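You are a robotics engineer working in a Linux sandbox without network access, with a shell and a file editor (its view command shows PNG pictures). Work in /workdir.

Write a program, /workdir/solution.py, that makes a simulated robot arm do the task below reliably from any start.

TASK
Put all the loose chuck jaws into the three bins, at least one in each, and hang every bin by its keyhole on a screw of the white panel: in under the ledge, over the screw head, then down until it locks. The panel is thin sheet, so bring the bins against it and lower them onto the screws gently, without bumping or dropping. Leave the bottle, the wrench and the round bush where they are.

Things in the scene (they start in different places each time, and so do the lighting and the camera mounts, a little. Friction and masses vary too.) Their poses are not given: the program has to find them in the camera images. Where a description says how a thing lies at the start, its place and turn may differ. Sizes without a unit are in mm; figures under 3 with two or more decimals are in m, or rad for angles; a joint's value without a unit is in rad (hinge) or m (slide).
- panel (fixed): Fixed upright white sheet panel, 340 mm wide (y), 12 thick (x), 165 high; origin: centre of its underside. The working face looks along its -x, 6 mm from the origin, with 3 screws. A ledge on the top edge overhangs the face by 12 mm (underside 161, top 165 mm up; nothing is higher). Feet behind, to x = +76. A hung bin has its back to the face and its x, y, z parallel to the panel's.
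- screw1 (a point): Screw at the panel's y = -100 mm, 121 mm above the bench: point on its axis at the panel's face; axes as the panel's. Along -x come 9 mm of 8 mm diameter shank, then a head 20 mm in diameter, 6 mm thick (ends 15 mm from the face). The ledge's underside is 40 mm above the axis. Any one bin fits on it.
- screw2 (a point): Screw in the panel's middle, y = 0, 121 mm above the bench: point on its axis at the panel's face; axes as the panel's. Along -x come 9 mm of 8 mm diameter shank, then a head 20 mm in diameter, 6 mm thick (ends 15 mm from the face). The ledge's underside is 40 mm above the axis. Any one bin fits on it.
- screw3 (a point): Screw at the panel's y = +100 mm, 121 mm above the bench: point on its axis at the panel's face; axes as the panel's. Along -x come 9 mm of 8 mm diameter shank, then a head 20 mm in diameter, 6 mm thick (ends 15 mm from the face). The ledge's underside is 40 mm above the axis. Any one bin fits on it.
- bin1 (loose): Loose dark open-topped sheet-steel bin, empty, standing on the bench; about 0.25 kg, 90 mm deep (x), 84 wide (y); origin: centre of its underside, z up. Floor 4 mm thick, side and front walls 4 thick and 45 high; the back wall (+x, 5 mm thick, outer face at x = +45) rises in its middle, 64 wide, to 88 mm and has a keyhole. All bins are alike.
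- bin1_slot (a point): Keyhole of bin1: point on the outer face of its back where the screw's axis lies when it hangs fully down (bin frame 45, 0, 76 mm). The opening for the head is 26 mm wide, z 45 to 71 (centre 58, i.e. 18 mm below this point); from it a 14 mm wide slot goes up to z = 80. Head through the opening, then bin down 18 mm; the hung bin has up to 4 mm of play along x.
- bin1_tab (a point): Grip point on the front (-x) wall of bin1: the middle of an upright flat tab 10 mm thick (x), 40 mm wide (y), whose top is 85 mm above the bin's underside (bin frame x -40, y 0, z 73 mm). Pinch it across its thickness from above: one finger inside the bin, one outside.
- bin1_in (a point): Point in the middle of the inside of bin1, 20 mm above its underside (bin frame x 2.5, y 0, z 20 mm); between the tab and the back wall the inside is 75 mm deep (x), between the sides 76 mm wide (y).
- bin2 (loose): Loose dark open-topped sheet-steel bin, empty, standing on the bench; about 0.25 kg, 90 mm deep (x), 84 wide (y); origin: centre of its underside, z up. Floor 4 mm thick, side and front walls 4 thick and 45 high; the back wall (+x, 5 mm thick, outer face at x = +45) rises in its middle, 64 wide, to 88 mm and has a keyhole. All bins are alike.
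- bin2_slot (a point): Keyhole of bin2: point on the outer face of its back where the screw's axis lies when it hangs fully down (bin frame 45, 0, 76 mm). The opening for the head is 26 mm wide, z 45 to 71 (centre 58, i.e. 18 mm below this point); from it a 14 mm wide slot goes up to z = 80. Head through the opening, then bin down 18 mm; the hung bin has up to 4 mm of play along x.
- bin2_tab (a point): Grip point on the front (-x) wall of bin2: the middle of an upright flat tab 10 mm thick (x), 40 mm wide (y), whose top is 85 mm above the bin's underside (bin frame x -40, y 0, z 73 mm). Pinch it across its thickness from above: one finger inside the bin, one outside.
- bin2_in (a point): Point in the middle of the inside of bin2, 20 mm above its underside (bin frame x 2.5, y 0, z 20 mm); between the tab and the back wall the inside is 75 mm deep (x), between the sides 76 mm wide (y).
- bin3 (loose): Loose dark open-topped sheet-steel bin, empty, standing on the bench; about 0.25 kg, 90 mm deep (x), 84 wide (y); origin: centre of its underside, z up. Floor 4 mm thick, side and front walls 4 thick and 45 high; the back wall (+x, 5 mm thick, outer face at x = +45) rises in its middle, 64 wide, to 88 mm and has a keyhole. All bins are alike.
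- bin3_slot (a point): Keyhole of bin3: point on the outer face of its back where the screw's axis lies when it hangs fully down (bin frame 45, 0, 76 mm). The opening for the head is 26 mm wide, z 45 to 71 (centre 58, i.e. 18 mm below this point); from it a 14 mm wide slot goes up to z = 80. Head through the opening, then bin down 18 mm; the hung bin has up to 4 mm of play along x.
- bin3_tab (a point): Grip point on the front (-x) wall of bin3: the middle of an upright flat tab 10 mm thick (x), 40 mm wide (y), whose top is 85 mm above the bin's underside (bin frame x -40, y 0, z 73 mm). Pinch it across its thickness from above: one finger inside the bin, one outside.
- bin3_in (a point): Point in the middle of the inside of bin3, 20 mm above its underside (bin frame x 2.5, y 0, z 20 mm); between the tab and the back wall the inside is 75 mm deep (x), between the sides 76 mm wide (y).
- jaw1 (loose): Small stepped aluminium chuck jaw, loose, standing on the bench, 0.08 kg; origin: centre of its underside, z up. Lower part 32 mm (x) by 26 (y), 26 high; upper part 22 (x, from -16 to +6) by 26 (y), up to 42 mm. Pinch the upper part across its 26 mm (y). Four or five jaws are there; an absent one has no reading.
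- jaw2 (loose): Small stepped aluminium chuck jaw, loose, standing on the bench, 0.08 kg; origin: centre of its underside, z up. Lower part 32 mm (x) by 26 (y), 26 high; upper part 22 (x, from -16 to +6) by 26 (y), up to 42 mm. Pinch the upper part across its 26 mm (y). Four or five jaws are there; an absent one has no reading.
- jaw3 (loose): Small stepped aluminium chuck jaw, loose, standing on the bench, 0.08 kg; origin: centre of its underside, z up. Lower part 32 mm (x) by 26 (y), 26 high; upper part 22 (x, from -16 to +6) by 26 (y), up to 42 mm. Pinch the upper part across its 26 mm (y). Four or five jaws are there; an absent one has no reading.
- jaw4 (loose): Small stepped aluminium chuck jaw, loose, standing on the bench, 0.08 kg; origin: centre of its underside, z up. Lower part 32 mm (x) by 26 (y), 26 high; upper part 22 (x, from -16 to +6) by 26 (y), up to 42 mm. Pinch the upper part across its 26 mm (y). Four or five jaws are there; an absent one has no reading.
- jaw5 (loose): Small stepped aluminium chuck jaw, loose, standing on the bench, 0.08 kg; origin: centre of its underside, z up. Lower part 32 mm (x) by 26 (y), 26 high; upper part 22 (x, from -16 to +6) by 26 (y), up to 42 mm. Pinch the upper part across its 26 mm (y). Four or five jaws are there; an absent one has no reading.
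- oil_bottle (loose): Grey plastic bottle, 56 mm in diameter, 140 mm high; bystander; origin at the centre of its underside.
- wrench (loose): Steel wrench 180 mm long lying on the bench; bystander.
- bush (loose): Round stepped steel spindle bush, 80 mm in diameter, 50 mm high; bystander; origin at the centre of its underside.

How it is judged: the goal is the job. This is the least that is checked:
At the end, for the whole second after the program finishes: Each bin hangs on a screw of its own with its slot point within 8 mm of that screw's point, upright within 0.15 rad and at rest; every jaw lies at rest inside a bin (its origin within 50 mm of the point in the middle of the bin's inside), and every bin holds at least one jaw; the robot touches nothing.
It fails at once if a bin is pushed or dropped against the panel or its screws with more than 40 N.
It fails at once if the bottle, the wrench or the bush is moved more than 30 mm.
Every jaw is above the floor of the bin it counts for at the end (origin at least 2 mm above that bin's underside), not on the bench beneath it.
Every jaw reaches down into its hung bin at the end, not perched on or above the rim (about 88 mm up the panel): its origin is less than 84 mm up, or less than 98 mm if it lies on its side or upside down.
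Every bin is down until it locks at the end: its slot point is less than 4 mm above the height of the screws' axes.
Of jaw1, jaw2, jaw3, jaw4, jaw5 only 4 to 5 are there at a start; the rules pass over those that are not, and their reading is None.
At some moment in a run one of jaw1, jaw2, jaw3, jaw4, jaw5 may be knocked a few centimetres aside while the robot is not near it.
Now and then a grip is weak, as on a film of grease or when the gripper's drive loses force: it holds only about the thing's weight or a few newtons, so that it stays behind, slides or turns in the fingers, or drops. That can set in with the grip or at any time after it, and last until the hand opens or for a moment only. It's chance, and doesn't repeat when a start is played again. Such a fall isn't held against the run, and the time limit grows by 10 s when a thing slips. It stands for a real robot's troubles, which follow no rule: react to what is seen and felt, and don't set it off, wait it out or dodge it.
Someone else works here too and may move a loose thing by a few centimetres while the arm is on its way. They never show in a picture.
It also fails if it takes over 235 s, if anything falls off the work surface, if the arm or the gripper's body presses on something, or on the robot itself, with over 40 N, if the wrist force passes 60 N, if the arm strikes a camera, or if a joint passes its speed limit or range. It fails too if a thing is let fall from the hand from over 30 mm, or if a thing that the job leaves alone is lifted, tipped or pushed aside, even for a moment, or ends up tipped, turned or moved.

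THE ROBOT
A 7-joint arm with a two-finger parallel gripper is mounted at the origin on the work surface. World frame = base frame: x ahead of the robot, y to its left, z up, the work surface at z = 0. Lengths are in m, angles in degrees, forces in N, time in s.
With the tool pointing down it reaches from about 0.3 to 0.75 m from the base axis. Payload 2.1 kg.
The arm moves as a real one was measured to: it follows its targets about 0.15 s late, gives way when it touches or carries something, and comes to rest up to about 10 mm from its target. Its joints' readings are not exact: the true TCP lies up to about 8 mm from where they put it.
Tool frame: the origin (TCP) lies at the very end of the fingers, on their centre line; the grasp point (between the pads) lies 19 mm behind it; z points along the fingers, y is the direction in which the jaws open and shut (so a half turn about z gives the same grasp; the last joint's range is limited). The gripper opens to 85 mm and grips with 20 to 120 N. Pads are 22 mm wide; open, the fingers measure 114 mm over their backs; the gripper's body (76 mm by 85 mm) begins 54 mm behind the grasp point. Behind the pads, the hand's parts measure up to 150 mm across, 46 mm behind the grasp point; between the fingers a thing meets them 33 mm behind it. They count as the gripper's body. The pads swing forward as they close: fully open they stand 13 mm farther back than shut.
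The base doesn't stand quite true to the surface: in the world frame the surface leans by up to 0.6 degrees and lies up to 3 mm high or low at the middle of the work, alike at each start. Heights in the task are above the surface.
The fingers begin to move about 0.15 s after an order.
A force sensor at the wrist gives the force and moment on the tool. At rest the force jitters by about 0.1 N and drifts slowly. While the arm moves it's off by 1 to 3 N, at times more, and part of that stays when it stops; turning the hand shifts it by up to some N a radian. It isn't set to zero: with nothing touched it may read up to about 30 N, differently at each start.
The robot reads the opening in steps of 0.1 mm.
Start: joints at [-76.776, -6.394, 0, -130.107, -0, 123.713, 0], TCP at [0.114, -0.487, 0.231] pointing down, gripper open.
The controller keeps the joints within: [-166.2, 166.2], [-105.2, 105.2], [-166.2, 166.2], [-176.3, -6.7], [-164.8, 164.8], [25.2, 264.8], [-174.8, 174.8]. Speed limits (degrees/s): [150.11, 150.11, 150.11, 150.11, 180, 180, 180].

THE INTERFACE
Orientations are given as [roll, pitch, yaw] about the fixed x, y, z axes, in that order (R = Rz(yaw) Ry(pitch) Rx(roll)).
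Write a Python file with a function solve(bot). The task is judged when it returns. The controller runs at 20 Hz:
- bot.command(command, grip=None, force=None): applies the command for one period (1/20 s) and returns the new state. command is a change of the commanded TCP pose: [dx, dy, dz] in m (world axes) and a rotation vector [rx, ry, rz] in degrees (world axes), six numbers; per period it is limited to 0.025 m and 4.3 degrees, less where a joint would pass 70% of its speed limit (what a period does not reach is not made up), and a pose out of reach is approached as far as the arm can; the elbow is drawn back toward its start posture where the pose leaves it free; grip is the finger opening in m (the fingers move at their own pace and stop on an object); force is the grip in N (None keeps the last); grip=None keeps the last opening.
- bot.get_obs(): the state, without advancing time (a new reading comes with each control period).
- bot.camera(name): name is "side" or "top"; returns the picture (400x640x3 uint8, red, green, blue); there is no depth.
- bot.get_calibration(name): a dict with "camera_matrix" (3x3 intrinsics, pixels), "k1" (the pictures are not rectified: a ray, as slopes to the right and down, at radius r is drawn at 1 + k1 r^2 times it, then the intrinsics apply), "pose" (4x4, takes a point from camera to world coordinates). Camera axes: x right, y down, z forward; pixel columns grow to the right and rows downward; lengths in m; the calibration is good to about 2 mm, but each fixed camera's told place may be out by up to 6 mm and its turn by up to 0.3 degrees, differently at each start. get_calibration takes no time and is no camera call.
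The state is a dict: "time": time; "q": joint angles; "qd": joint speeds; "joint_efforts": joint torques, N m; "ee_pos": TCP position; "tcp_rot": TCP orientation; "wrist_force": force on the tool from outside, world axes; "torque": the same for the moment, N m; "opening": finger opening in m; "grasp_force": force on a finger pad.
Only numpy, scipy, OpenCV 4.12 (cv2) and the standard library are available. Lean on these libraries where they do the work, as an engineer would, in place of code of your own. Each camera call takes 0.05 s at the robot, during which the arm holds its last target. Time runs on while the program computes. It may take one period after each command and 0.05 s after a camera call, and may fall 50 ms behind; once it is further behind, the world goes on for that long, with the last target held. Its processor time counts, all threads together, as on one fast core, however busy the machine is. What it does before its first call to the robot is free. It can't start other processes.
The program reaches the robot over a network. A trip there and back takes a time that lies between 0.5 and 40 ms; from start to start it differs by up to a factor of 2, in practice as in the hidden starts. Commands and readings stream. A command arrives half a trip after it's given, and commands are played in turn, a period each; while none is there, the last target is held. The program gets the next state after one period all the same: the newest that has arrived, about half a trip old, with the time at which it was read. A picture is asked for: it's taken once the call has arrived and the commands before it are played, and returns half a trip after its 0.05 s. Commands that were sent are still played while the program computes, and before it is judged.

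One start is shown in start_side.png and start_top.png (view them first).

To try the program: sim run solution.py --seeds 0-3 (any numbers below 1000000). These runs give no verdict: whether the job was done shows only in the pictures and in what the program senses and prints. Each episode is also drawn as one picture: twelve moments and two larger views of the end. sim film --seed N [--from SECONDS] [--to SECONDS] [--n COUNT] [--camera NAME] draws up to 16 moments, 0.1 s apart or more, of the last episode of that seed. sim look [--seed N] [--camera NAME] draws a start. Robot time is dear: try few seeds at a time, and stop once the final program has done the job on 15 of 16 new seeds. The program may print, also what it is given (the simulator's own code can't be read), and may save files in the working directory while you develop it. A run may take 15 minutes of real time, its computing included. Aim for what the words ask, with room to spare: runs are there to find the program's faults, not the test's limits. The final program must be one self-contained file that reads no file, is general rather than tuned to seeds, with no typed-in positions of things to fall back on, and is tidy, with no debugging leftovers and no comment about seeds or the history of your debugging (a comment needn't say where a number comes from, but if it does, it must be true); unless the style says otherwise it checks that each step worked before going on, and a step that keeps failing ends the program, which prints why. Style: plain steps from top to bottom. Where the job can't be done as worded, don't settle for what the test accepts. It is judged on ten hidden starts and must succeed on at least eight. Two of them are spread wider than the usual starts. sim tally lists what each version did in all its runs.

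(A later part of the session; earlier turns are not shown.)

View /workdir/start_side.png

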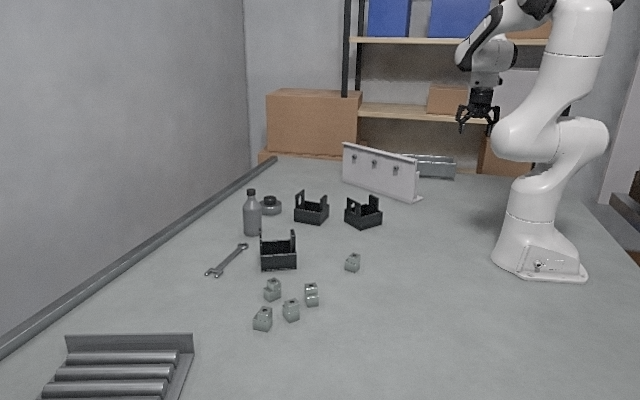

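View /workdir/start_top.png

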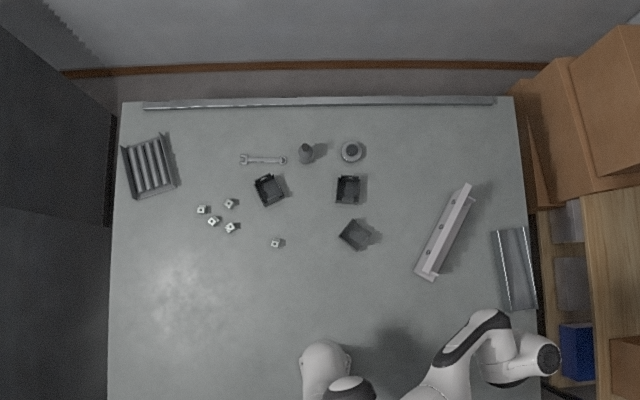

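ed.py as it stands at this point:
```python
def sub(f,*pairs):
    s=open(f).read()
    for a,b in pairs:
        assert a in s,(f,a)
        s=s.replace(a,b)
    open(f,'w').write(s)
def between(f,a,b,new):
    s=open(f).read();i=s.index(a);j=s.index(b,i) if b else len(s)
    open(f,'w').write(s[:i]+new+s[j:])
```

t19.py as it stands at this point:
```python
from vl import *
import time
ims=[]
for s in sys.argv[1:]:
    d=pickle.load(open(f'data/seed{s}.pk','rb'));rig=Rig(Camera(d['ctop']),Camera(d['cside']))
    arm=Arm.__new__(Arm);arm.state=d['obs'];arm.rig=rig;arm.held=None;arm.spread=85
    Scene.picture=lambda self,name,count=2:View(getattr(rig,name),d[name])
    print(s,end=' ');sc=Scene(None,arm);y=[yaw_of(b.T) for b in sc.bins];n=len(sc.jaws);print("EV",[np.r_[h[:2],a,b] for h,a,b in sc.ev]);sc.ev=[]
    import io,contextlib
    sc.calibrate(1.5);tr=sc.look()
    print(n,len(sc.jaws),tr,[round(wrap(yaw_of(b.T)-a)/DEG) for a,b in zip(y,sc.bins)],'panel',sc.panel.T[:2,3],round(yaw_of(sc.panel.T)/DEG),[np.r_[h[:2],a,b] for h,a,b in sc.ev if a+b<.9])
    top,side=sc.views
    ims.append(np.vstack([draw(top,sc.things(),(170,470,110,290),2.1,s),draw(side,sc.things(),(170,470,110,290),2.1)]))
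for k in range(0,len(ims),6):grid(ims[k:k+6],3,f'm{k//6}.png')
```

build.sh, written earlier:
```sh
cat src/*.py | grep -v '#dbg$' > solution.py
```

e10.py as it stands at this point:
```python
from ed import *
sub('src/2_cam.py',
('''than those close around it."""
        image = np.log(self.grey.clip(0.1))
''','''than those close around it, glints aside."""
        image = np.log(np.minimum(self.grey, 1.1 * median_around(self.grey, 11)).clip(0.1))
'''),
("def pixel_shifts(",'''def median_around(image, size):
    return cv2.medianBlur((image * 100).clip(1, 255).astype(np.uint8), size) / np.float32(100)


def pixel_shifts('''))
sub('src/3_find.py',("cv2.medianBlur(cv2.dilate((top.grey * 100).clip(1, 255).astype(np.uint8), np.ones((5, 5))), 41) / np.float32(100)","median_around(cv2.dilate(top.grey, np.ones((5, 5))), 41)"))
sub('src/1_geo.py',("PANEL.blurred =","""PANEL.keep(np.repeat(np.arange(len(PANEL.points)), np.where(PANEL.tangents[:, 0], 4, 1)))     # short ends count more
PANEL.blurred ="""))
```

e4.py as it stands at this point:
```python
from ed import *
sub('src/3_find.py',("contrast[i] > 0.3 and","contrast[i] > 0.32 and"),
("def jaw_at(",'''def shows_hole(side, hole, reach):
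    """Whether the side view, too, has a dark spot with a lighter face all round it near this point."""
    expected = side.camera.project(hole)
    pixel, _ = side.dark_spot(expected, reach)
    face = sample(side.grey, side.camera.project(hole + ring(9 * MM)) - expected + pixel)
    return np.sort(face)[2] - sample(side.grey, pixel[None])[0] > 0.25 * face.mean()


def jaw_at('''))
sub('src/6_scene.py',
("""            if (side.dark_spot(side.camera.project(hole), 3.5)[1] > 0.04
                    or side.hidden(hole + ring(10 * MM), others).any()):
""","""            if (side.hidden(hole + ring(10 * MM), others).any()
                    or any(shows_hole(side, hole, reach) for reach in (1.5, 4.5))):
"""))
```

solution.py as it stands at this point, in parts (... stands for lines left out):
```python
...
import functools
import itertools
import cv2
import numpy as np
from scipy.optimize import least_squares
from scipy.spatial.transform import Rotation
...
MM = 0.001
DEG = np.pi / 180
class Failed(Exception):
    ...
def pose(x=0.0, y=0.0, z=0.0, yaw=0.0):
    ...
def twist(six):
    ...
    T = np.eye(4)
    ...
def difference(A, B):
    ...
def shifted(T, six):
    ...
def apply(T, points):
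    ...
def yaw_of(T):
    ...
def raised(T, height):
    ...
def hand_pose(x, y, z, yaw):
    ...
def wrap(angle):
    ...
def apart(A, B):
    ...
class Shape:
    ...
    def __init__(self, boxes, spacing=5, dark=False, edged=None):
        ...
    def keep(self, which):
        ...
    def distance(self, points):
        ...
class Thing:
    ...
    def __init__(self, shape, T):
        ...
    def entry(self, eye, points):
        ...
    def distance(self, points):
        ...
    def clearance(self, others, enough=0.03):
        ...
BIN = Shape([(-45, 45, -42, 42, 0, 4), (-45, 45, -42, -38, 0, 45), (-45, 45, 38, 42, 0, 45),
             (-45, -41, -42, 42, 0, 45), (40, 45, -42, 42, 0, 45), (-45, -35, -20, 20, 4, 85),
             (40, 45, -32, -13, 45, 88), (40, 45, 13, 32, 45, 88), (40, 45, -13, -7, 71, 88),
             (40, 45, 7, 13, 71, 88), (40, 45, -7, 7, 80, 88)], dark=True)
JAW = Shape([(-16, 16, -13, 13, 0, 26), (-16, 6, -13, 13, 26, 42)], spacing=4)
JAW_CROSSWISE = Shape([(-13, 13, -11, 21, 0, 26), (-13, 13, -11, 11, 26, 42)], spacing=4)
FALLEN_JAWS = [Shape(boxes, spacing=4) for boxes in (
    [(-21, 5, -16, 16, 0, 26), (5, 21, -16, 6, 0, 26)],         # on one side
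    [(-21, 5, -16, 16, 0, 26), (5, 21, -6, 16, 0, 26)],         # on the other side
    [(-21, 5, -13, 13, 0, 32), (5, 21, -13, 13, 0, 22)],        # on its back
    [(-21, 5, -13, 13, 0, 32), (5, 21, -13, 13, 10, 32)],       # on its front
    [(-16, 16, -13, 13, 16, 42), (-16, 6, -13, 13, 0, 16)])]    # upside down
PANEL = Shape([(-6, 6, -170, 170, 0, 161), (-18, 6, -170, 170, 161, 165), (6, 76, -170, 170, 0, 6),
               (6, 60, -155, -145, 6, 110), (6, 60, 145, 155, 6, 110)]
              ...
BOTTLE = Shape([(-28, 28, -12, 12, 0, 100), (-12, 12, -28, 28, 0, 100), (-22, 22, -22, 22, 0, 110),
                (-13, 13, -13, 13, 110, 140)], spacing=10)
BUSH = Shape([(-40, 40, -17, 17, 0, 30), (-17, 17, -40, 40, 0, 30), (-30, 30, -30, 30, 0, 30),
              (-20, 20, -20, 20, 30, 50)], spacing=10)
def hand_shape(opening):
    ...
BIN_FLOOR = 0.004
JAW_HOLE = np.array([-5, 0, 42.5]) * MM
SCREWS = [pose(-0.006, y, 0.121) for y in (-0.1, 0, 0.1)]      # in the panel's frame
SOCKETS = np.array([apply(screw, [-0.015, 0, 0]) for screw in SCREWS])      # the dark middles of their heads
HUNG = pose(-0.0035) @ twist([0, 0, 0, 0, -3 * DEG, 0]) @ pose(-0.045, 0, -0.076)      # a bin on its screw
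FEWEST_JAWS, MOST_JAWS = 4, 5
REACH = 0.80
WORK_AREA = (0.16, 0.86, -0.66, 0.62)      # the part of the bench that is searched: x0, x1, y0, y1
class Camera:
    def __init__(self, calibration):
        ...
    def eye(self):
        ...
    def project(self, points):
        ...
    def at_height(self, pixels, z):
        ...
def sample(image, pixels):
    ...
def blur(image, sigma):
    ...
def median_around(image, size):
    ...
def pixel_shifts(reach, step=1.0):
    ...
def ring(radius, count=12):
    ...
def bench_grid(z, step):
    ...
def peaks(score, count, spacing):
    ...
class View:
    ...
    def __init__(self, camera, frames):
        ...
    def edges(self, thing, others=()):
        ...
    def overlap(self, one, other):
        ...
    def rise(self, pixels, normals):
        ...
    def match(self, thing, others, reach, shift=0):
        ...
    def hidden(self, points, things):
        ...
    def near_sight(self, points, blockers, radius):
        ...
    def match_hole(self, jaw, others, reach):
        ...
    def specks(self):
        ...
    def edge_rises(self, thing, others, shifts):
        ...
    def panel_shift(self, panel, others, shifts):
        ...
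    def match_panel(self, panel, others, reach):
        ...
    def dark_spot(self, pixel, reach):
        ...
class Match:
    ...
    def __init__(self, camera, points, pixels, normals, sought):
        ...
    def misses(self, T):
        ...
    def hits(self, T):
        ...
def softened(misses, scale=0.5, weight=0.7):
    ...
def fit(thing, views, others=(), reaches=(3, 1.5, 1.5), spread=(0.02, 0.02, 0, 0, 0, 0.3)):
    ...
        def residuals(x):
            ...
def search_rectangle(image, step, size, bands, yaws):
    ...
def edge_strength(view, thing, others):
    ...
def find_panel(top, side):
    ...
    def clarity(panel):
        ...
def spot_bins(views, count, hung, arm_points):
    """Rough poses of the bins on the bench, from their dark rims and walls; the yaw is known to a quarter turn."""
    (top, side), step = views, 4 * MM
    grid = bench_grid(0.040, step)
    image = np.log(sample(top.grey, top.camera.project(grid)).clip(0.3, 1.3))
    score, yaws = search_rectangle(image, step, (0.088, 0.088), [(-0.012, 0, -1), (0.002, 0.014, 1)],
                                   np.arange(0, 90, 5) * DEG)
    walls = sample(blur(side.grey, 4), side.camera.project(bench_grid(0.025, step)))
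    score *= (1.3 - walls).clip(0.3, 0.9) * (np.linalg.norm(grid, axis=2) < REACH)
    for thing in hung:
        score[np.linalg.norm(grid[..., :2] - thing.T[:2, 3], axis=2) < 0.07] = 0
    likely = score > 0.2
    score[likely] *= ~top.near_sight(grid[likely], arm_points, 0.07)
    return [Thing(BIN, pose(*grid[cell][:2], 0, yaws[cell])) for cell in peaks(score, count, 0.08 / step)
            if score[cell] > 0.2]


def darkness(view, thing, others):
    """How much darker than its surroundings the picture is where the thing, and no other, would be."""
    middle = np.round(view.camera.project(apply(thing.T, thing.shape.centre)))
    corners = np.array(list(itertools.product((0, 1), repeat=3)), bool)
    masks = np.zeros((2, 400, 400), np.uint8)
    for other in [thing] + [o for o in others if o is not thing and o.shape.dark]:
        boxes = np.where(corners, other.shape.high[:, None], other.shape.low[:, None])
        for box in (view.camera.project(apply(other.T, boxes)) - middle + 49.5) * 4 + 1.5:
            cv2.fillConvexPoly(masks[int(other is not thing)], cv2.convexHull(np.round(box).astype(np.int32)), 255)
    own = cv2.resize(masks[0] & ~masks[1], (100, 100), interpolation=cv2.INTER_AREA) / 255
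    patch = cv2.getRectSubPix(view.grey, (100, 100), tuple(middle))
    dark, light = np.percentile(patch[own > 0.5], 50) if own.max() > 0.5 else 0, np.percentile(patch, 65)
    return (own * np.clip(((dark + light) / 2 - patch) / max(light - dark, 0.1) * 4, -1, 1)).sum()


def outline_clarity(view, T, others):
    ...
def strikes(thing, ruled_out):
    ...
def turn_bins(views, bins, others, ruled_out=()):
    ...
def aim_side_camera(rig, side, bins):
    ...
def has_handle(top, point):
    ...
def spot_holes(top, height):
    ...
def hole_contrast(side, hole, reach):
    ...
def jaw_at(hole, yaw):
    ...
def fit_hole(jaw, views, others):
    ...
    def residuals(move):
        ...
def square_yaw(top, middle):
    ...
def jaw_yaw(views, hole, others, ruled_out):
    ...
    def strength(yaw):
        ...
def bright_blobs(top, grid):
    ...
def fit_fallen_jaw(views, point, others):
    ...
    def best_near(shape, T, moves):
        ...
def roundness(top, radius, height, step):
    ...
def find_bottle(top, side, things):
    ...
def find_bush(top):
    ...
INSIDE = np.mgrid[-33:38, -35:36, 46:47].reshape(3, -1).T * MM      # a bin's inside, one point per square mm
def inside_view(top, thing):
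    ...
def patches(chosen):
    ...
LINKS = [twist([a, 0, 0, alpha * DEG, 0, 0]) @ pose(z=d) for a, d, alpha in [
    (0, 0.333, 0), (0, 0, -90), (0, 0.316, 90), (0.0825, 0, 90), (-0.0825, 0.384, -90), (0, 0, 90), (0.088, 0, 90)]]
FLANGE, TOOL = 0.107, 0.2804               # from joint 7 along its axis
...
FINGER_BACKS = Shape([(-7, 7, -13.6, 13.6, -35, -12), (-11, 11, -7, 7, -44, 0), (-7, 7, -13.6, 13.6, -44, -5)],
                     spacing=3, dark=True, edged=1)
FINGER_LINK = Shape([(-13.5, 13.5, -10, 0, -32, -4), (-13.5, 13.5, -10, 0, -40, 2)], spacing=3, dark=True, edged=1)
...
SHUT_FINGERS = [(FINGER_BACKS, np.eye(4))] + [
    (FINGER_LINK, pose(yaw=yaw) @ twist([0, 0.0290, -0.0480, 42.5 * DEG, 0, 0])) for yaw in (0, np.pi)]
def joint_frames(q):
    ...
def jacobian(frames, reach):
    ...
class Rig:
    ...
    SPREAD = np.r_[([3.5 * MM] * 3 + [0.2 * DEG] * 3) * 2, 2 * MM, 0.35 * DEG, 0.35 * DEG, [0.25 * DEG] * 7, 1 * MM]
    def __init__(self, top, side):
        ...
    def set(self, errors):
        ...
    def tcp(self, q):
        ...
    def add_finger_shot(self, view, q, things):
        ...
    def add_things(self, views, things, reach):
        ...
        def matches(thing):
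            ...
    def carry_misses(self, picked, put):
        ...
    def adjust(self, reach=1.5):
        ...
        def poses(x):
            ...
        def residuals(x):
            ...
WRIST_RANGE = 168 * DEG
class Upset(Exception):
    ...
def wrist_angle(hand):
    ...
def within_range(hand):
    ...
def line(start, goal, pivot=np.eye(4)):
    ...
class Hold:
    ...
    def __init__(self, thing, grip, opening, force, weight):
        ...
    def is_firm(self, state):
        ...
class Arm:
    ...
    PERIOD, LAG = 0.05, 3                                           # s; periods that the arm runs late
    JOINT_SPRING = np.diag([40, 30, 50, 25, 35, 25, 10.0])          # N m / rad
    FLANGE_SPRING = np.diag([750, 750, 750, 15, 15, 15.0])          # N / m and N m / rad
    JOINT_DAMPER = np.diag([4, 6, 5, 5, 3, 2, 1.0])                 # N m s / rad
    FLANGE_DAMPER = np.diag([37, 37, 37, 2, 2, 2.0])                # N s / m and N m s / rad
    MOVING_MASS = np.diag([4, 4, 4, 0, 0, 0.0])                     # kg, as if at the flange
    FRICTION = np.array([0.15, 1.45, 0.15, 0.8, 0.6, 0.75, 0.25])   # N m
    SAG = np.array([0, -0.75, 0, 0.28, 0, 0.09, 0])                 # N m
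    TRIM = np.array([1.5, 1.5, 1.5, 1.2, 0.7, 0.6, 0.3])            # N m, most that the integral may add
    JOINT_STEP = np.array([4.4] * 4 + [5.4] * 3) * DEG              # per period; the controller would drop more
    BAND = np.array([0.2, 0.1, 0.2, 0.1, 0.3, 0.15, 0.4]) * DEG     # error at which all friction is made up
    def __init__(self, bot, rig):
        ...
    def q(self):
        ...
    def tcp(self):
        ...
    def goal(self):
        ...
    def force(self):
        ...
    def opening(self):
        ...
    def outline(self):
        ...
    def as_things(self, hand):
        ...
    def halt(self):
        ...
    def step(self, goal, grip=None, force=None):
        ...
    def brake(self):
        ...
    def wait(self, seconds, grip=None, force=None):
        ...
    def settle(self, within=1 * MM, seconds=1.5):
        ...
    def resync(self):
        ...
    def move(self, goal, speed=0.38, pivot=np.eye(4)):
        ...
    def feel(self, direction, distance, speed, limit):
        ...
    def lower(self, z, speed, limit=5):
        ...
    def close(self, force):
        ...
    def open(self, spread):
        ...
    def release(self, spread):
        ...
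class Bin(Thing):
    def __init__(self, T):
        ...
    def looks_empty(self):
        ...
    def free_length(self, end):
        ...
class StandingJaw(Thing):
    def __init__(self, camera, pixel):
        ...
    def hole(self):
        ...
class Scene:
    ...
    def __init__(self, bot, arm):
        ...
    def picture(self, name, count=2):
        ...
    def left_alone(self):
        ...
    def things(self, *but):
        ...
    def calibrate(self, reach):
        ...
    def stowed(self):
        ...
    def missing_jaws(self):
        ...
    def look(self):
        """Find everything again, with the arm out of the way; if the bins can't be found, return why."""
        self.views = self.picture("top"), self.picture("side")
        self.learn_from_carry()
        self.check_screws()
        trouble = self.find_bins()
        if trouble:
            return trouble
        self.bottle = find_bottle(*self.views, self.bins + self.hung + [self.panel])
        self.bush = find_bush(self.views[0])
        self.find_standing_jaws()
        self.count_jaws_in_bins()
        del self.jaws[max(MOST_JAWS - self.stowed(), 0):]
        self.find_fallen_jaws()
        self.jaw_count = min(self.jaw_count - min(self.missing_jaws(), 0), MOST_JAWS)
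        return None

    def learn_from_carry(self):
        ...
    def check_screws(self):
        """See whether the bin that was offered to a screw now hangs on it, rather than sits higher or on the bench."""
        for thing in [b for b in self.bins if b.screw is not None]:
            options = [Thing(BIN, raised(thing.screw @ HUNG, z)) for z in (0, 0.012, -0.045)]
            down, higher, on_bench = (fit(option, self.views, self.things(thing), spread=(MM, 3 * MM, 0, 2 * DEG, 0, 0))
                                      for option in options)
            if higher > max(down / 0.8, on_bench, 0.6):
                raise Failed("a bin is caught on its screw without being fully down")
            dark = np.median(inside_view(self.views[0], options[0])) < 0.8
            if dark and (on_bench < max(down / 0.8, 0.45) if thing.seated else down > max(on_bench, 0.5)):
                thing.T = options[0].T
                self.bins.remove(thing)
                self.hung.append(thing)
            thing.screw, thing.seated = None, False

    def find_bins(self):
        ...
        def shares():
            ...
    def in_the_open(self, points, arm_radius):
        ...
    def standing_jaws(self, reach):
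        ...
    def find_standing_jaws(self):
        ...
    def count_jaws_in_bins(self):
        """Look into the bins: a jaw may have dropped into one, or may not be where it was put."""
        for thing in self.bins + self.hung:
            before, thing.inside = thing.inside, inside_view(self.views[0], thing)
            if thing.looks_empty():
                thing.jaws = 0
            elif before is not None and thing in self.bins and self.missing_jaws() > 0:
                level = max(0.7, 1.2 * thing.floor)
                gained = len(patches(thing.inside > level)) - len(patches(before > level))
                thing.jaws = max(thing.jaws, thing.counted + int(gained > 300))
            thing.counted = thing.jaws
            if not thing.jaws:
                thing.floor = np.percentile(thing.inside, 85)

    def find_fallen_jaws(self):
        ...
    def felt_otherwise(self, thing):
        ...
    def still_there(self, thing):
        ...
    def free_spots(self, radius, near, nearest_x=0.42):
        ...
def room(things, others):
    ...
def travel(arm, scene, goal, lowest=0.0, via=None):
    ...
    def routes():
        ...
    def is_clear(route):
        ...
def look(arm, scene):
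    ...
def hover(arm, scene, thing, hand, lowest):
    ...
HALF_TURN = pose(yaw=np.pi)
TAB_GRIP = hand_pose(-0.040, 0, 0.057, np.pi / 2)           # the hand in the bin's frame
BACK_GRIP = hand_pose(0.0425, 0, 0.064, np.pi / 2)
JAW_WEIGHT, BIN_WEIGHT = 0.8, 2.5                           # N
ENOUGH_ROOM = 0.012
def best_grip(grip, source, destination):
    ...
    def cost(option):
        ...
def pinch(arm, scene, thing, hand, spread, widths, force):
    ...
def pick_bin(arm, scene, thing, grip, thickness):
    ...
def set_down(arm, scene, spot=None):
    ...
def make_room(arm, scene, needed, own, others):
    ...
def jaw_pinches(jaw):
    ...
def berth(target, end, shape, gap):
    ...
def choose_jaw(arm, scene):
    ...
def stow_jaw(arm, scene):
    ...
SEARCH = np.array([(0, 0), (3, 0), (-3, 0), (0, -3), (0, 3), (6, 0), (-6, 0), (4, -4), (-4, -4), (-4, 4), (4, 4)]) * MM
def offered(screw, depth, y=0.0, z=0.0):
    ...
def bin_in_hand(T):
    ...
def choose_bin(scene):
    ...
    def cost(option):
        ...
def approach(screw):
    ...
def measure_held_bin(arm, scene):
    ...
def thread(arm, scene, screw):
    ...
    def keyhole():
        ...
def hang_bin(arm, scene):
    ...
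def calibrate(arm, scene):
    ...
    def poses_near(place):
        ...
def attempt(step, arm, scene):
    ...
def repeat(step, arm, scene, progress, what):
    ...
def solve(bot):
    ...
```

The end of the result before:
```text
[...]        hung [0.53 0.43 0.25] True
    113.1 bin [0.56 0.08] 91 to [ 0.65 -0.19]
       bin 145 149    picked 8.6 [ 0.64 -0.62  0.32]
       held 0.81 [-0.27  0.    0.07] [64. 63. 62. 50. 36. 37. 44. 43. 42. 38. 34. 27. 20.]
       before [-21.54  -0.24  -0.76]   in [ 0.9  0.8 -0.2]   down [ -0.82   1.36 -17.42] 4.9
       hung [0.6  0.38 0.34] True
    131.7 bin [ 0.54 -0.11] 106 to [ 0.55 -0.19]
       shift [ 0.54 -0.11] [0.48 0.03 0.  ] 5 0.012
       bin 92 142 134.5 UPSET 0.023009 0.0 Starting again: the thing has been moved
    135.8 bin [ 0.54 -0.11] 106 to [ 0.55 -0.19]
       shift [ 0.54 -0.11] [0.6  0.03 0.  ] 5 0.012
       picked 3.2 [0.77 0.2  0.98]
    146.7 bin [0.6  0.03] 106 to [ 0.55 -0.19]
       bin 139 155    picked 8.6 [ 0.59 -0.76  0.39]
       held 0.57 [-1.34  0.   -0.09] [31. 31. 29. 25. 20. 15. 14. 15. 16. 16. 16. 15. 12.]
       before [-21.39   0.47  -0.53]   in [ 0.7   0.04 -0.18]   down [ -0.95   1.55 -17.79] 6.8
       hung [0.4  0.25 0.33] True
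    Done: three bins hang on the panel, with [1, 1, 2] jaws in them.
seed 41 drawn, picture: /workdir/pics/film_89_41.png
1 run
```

```bash
cd /workdir; export OMP_NUM_THREADS=1; cat > e17.py <<'E'
from ed import *
between('src/3_find.py',"    likely = score > 0.2\n","def darkness",'''    likely = score > 0.12
    score[likely] *= ~top.near_sight(grid[likely], arm_points, 0.07)
    candidates = []
    for cell in peaks(score, count + 2, 0.08 / step):
        if score[cell] > 0.12:
            T = pose(*grid[cell][:2], 0, yaws[cell])
            share = max(fit(Thing(BIN, T @ pose(yaw=turn)), [top], reaches=(2.5, 1.5)) for turn in (0, np.pi / 2))
            candidates.append((score[cell] * share, Thing(BIN, T)))
    print(np.array([c[0] for c in candidates]), end=" ")  #dbg
    return [thing for _, thing in sorted(candidates, key=lambda c: -c[0])[:count]]


''')
sub('src/6_scene.py',
("if higher > max(down / 0.8, on_bench, 0.6):","if higher > max(down / 0.75, on_bench, 0.6):"),
("""            dark = np.median(inside_view(self.views[0], options[0])) < 0.8
            if dark and""","""            in_sight = down > 0.35 or np.median(inside_view(self.views[0], options[0])) < 0.8
            if in_sight and"""),
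("""        del self.jaws[max(MOST_JAWS - self.stowed(), 0):]
""","""        self.jaws = [jaw for i, jaw in enumerate(self.jaws) if self.stowed() + i < MOST_JAWS or not jaw.doubtful]
"""))
between('src/6_scene.py',"            elif before is not None and thing in self.bins","            thing.counted = thing.jaws\n",'''            elif before is not None and thing in self.bins:
                level = max(0.7, 1.2 * thing.floor)
                gained = len(patches(thing.inside > level)) - len(patches(before > level))
                if self.missing_jaws() > 0 and gained > 300:
                    thing.jaws = max(thing.jaws, thing.counted + 1)
                elif self.missing_jaws() < 0 and gained < 150:
                    thing.jaws = min(thing.jaws, thing.counted)
''')
E
python e17.py; sh build.sh; awk 'length>120{print FNR": "$0}' solution.py; (seq 30 53; seq 0 11) | xargs -P4 -n9 python t19.py | grep -v -E "EV" | sed 's/refound.*\])\]//' | paste - - - | cut -c1-220
```

```text
48 [0.36 0.42 0.38 0.06 0.03] panel [1.67 3.07] [ 1.  -1.5]	[0.35 0.43 0.38 0.06 0.03]     [0.95 0.87 0.81] [116.  41. 166.]	4 4 None [0, 0, 0] panel [ 0.54 -0.22] -102 []
49 [0.49 0.33 0.31 0.05] panel [1.49 3.17] [2. 0.]	[0.5  0.32 0.27 0.05 0.04]     [0.93 0.87 0.77] [133. 118.  99.]	4 4 None [0, 0, 0] panel [ 0.55 -0.23] -82 []
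50 [0.49 0.36 0.47 0.08 0.08] panel [1.55 2.84] [-0.5 -1. ]	[0.47 0.36 0.46 0.08 0.08]     [0.79 0.94 0.69] [ 8. 10. 41.]	4 4 None [0, 0, 0] panel [ 0.48 -0.38] -98 []
51 [0.49 0.5  0.34] panel [1.29 3.2 ] [0. 0.]	[0.48 0.49 0.34]     [0.95 0.75 0.88] [115. 150. 143.]	5 5 None [0, 0, 0] panel [ 0.45 -0.31] -112 []
52 [0.56 0.46 0.5  0.07 0.09] panel [1.49 2.56] [-0.5  0. ]	[0.56 0.44 0.49 0.08 0.05]     [0.91 0.85 0.8 ] [ 58. 108.  97.]	4 4 None [0, 0, 0] panel [ 0.44 -0.39] -135 []
53 [0.47 0.31 0.25 0.06 0.05] panel [1.5  2.78] [ 0.5 -1.5]	[0.48 0.32 0.27 0.07 0.08]     [0.91 0.72 0.77] [26. 22. 20.]	4 4 None [0, 0, 0] panel [ 0.5  -0.29] -89 []
0 [0.57 0.43 0.41 0.04] panel [1.93 2.7 ] [-2.5 -1. ]	[0.62 0.44 0.42 0.04]     [0.96 0.87 0.84] [209. 153.  75.]	4 4 None [0, 0, 0] panel [ 0.41 -0.36] -125 []
1 [0.31 0.29 0.37] panel [1.21 3.14] [-1.  -0.5]	[0.31 0.29 0.37]     [0.87 0.64 0.75] [106.  75. 174.]	5 5 None [0, 0, 0] panel [ 0.42 -0.32] -105 []
2 [0.62 0.59 0.47] panel [2.24 2.52] [ 0.5 -0.5]	[0.63 0.59 0.47]     [0.95 0.93 0.84] [120. 153.  41.]	4 4 None [0, 0, 0] panel [ 0.44 -0.39] -121 []
39 [0.29 0.38 0.31 0.02 0.05] panel [1.62 2.8 ] [ 0.  -0.5]	[0.29 0.38 0.3  0.02 0.06]     [0.85 0.75 0.84] [68. 37. 94.]	5 5 None [0, 0, 0] panel [ 0.43 -0.33] -106 []
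40 [0.53 0.47 0.4 ] panel [1.71 2.75] [ 2.  -0.5]	[0.53 0.49 0.41 0.07]     [0.93 0.96 0.89] [ 65. 121.  88.]	5 5 None [0, 0, 0] panel [ 0.41 -0.39] -101 []
41 [0.41 0.24 0.24] panel [1.24 2.71] [1. 1.]	[0.43 0.25 0.24]     [0.87 0.91 0.79] [ 86.  36. 129.]	4 4 None [0, 0, 0] panel [ 0.55 -0.2 ] -86 []
42 [0.37 0.3  0.4  0.04 0.04] panel [1.19 2.72] [ 1.  -0.5]	[0.38 0.3  0.4  0.04 0.04]     [0.91 0.83 0.78] [ 76.  68. 125.]	5 5 None [0, 0, 0] panel [ 0.47 -0.37] -98 []
43 [0.57 0.49 0.45 0.01] panel [1.5  3.21] [-0.5  0. ]	[0.57 0.48 0.44]     [0.96 0.87 0.91] [184.  16.  98.]	5 5 None [0, 0, 0] panel [ 0.48 -0.4 ] -86 []
44 [0.61 0.44 0.38 0.05 0.03] panel [1.57 2.96] [-2.  -0.5]	[0.6  0.45 0.38 0.06 0.03]     [0.94 0.91 0.85] [121. 209.  18.]	5 5 None [0, 0, 0] panel [ 0.5  -0.28] -104 []
45 [0.44 0.46 0.55] panel [1.29 2.99] [ 0.  -1.5]	[0.45 0.44 0.54]     [1.   0.83 0.89] [ 30. 121.  23.]	4 4 None [0, 0, 0] panel [ 0.42 -0.4 ] -111 []
46 [0.45 0.5  0.35] panel [1.1  2.82] [ 1.  -1.5]	[0.45 0.5  0.35]     [0.96 0.91 0.91] [ 17. 149. 122.]	4 4 None [0, 0, 0] panel [ 0.45 -0.35] -98 []
47 [0.69 0.46 0.27 0.06] panel [1.53 2.95] [1.5 0.5]	[0.69 0.44 0.28 0.04]     [0.92 0.87 0.76] [123. 173.   9.]	4 4 None [0, 0, 0] panel [ 0.5  -0.21] -124 []
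3 [0.62 0.41 0.48 0.11 0.04] panel [2.08 3.09] [0. 0.]	[0.62 0.41 0.49 0.12 0.04]     [0.99 0.93 0.76] [118.  39. 130.]	5 5 None [0, 0, 0] panel [ 0.44 -0.33] -88 []
4 [0.5  0.55 0.49] panel [1.28 3.1 ] [0.5 0. ]	[0.51 0.56 0.49]     [0.95 0.92 0.97] [121. 141.  85.]	4 4 None [0, 0, 0] panel [ 0.47 -0.28] -108 []
5 [0.45 0.59 0.33 0.03] panel [1.47 3.05] [ 0.5 -0.5]	[0.44 0.61 0.32 0.03]     [0.97 0.84 0.79] [127.  61.  12.]	4 4 None [0, 0, 0] panel [ 0.52 -0.19] -74 []
6 [0.49 0.46 0.38] panel [1.24 2.86] [0. 0.]	[0.48 0.45 0.39 0.02]     [0.97 0.97 0.93] [ 86. 114. 174.]	4 4 None [0, 0, 0] panel [ 0.51 -0.23] -92 []
7 [0.53 0.62 0.52 0.03 0.07] panel [1.5  2.87] [2.  0.5]	[0.53 0.61 0.52 0.03 0.08]     [0.98 0.85 0.91] [103. 190.  70.]	5 5 None [0, 0, 0] panel [ 0.58 -0.18] -77 []
8 [0.54 0.5  0.39 0.02] panel [0.98 2.28] [-2.  -0.5]	[0.59 0.51 0.4  0.02]     [0.84 0.92 0.84] [ 88. 119.  14.]	5 5 None [0, 0, 0] panel [ 0.42 -0.37] -115 []
9 [0.41 0.56 0.52] panel [1.31 2.89] [-1.5 -1. ]	[0.42 0.56 0.52 0.02]     [0.97 0.99 0.77] [ 83. 104.  50.]	5 5 None [0, 0, 0] panel [ 0.53 -0.25] -85 []
10 [0.48 0.46 0.32] panel [2.24 2.5 ] [-1.5 -0.5]	[0.48 0.45 0.31]     [0.97 0.94 0.91] [118. 150.  59.]	4 4 None [0, 0, 0] panel [ 0.48 -0.3 ] -130 []
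11 [0.53 0.47 0.46] panel [1.08 2.82] [1. 0.]	[0.51 0.48 0.46]     [0.88 0.88 0.97] [62. 17. 61.]	4 4 None [0, 0, 0] panel [ 0.47 -0.3 ] -104 []
30 [0.43 0.39 0.46 0.05 0.05] panel [1.63 2.74] [ 1.  -0.5]	[0.43 0.36 0.46 0.04 0.07]     [0.96 0.82 0.85] [ 44. 115. 150.]	4 4 None [0, 0, 0] panel [ 0.43 -0.34] -120 []
31 [0.53 0.4  0.4 ] panel [1.13 2.8 ] [-2.5 -0.5]	[0.52 0.41 0.41]     [0.91 0.82 0.87] [ 25. 124.  57.]	5 5 None [0, 0, 0] panel [ 0.45 -0.34] -99 []
32 [0.5  0.41 0.36 0.05 0.07] panel [1.89 2.17] [-0.5  0.5]	[0.51 0.43 0.36 0.05]     [0.91 0.8  0.8 ] [98. 24. 37.]	5 5 None [0, 0, 0] panel [ 0.4 -0.4] -142 []
33 [0.46 0.48 0.47] panel [2.26 3.06] [-1. -1.]	[0.46 0.48 0.47]     [0.95 0.97 0.89] [136.   8.  31.]	5 5 None [0, 0, 0] panel [ 0.4  -0.36] -125 []
34 [0.39 0.22 0.33 0.06 0.06] panel [1.68 2.69] [-2. -1.]	[0.38 0.24 0.33 0.05 0.07]     [0.86 0.88 0.71] [191.  28. 127.]	4 4 None [0, 0, 0] panel [ 0.51 -0.26] -112 [array([0.56, 0.39, 0.65, 0.18])]
35 [0.4  0.27 0.25] panel [1.62 2.83] [-1.  -0.5]	[0.39 0.27 0.25]     [0.96 0.8  0.86] [125.  58. 101.]	4 4 None [0, 0, 0] panel [ 0.59 -0.21] -90 []
36 [0.42 0.45 0.34 0.03] panel [0.95 2.84] [ 2.  -0.5]	[0.44 0.44 0.34 0.03 0.03]     [0.91 0.91 0.79] [50. 18. 66.]	4 4 None [0, 0, 0] panel [ 0.52 -0.24] -76 []
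37 [0.61 0.38 0.49] panel [1.17 3.08] [0.5 0. ]	[0.63 0.4  0.49]     [1.   0.95 0.82] [139.  32.  43.]	5 5 None [0, 0, 0] panel [ 0.6  -0.21] -66 []
38 [0.44 0.33 0.28 0.04 0.05] panel [1.87 2.85] [ 1.  -0.5]	[0.44 0.31 0.23 0.04 0.06]     [0.8  0.7  0.78] [49. 22. 65.]	5 5 None [0, 0, 0] panel [ 0.51 -0.23] -114 []
```

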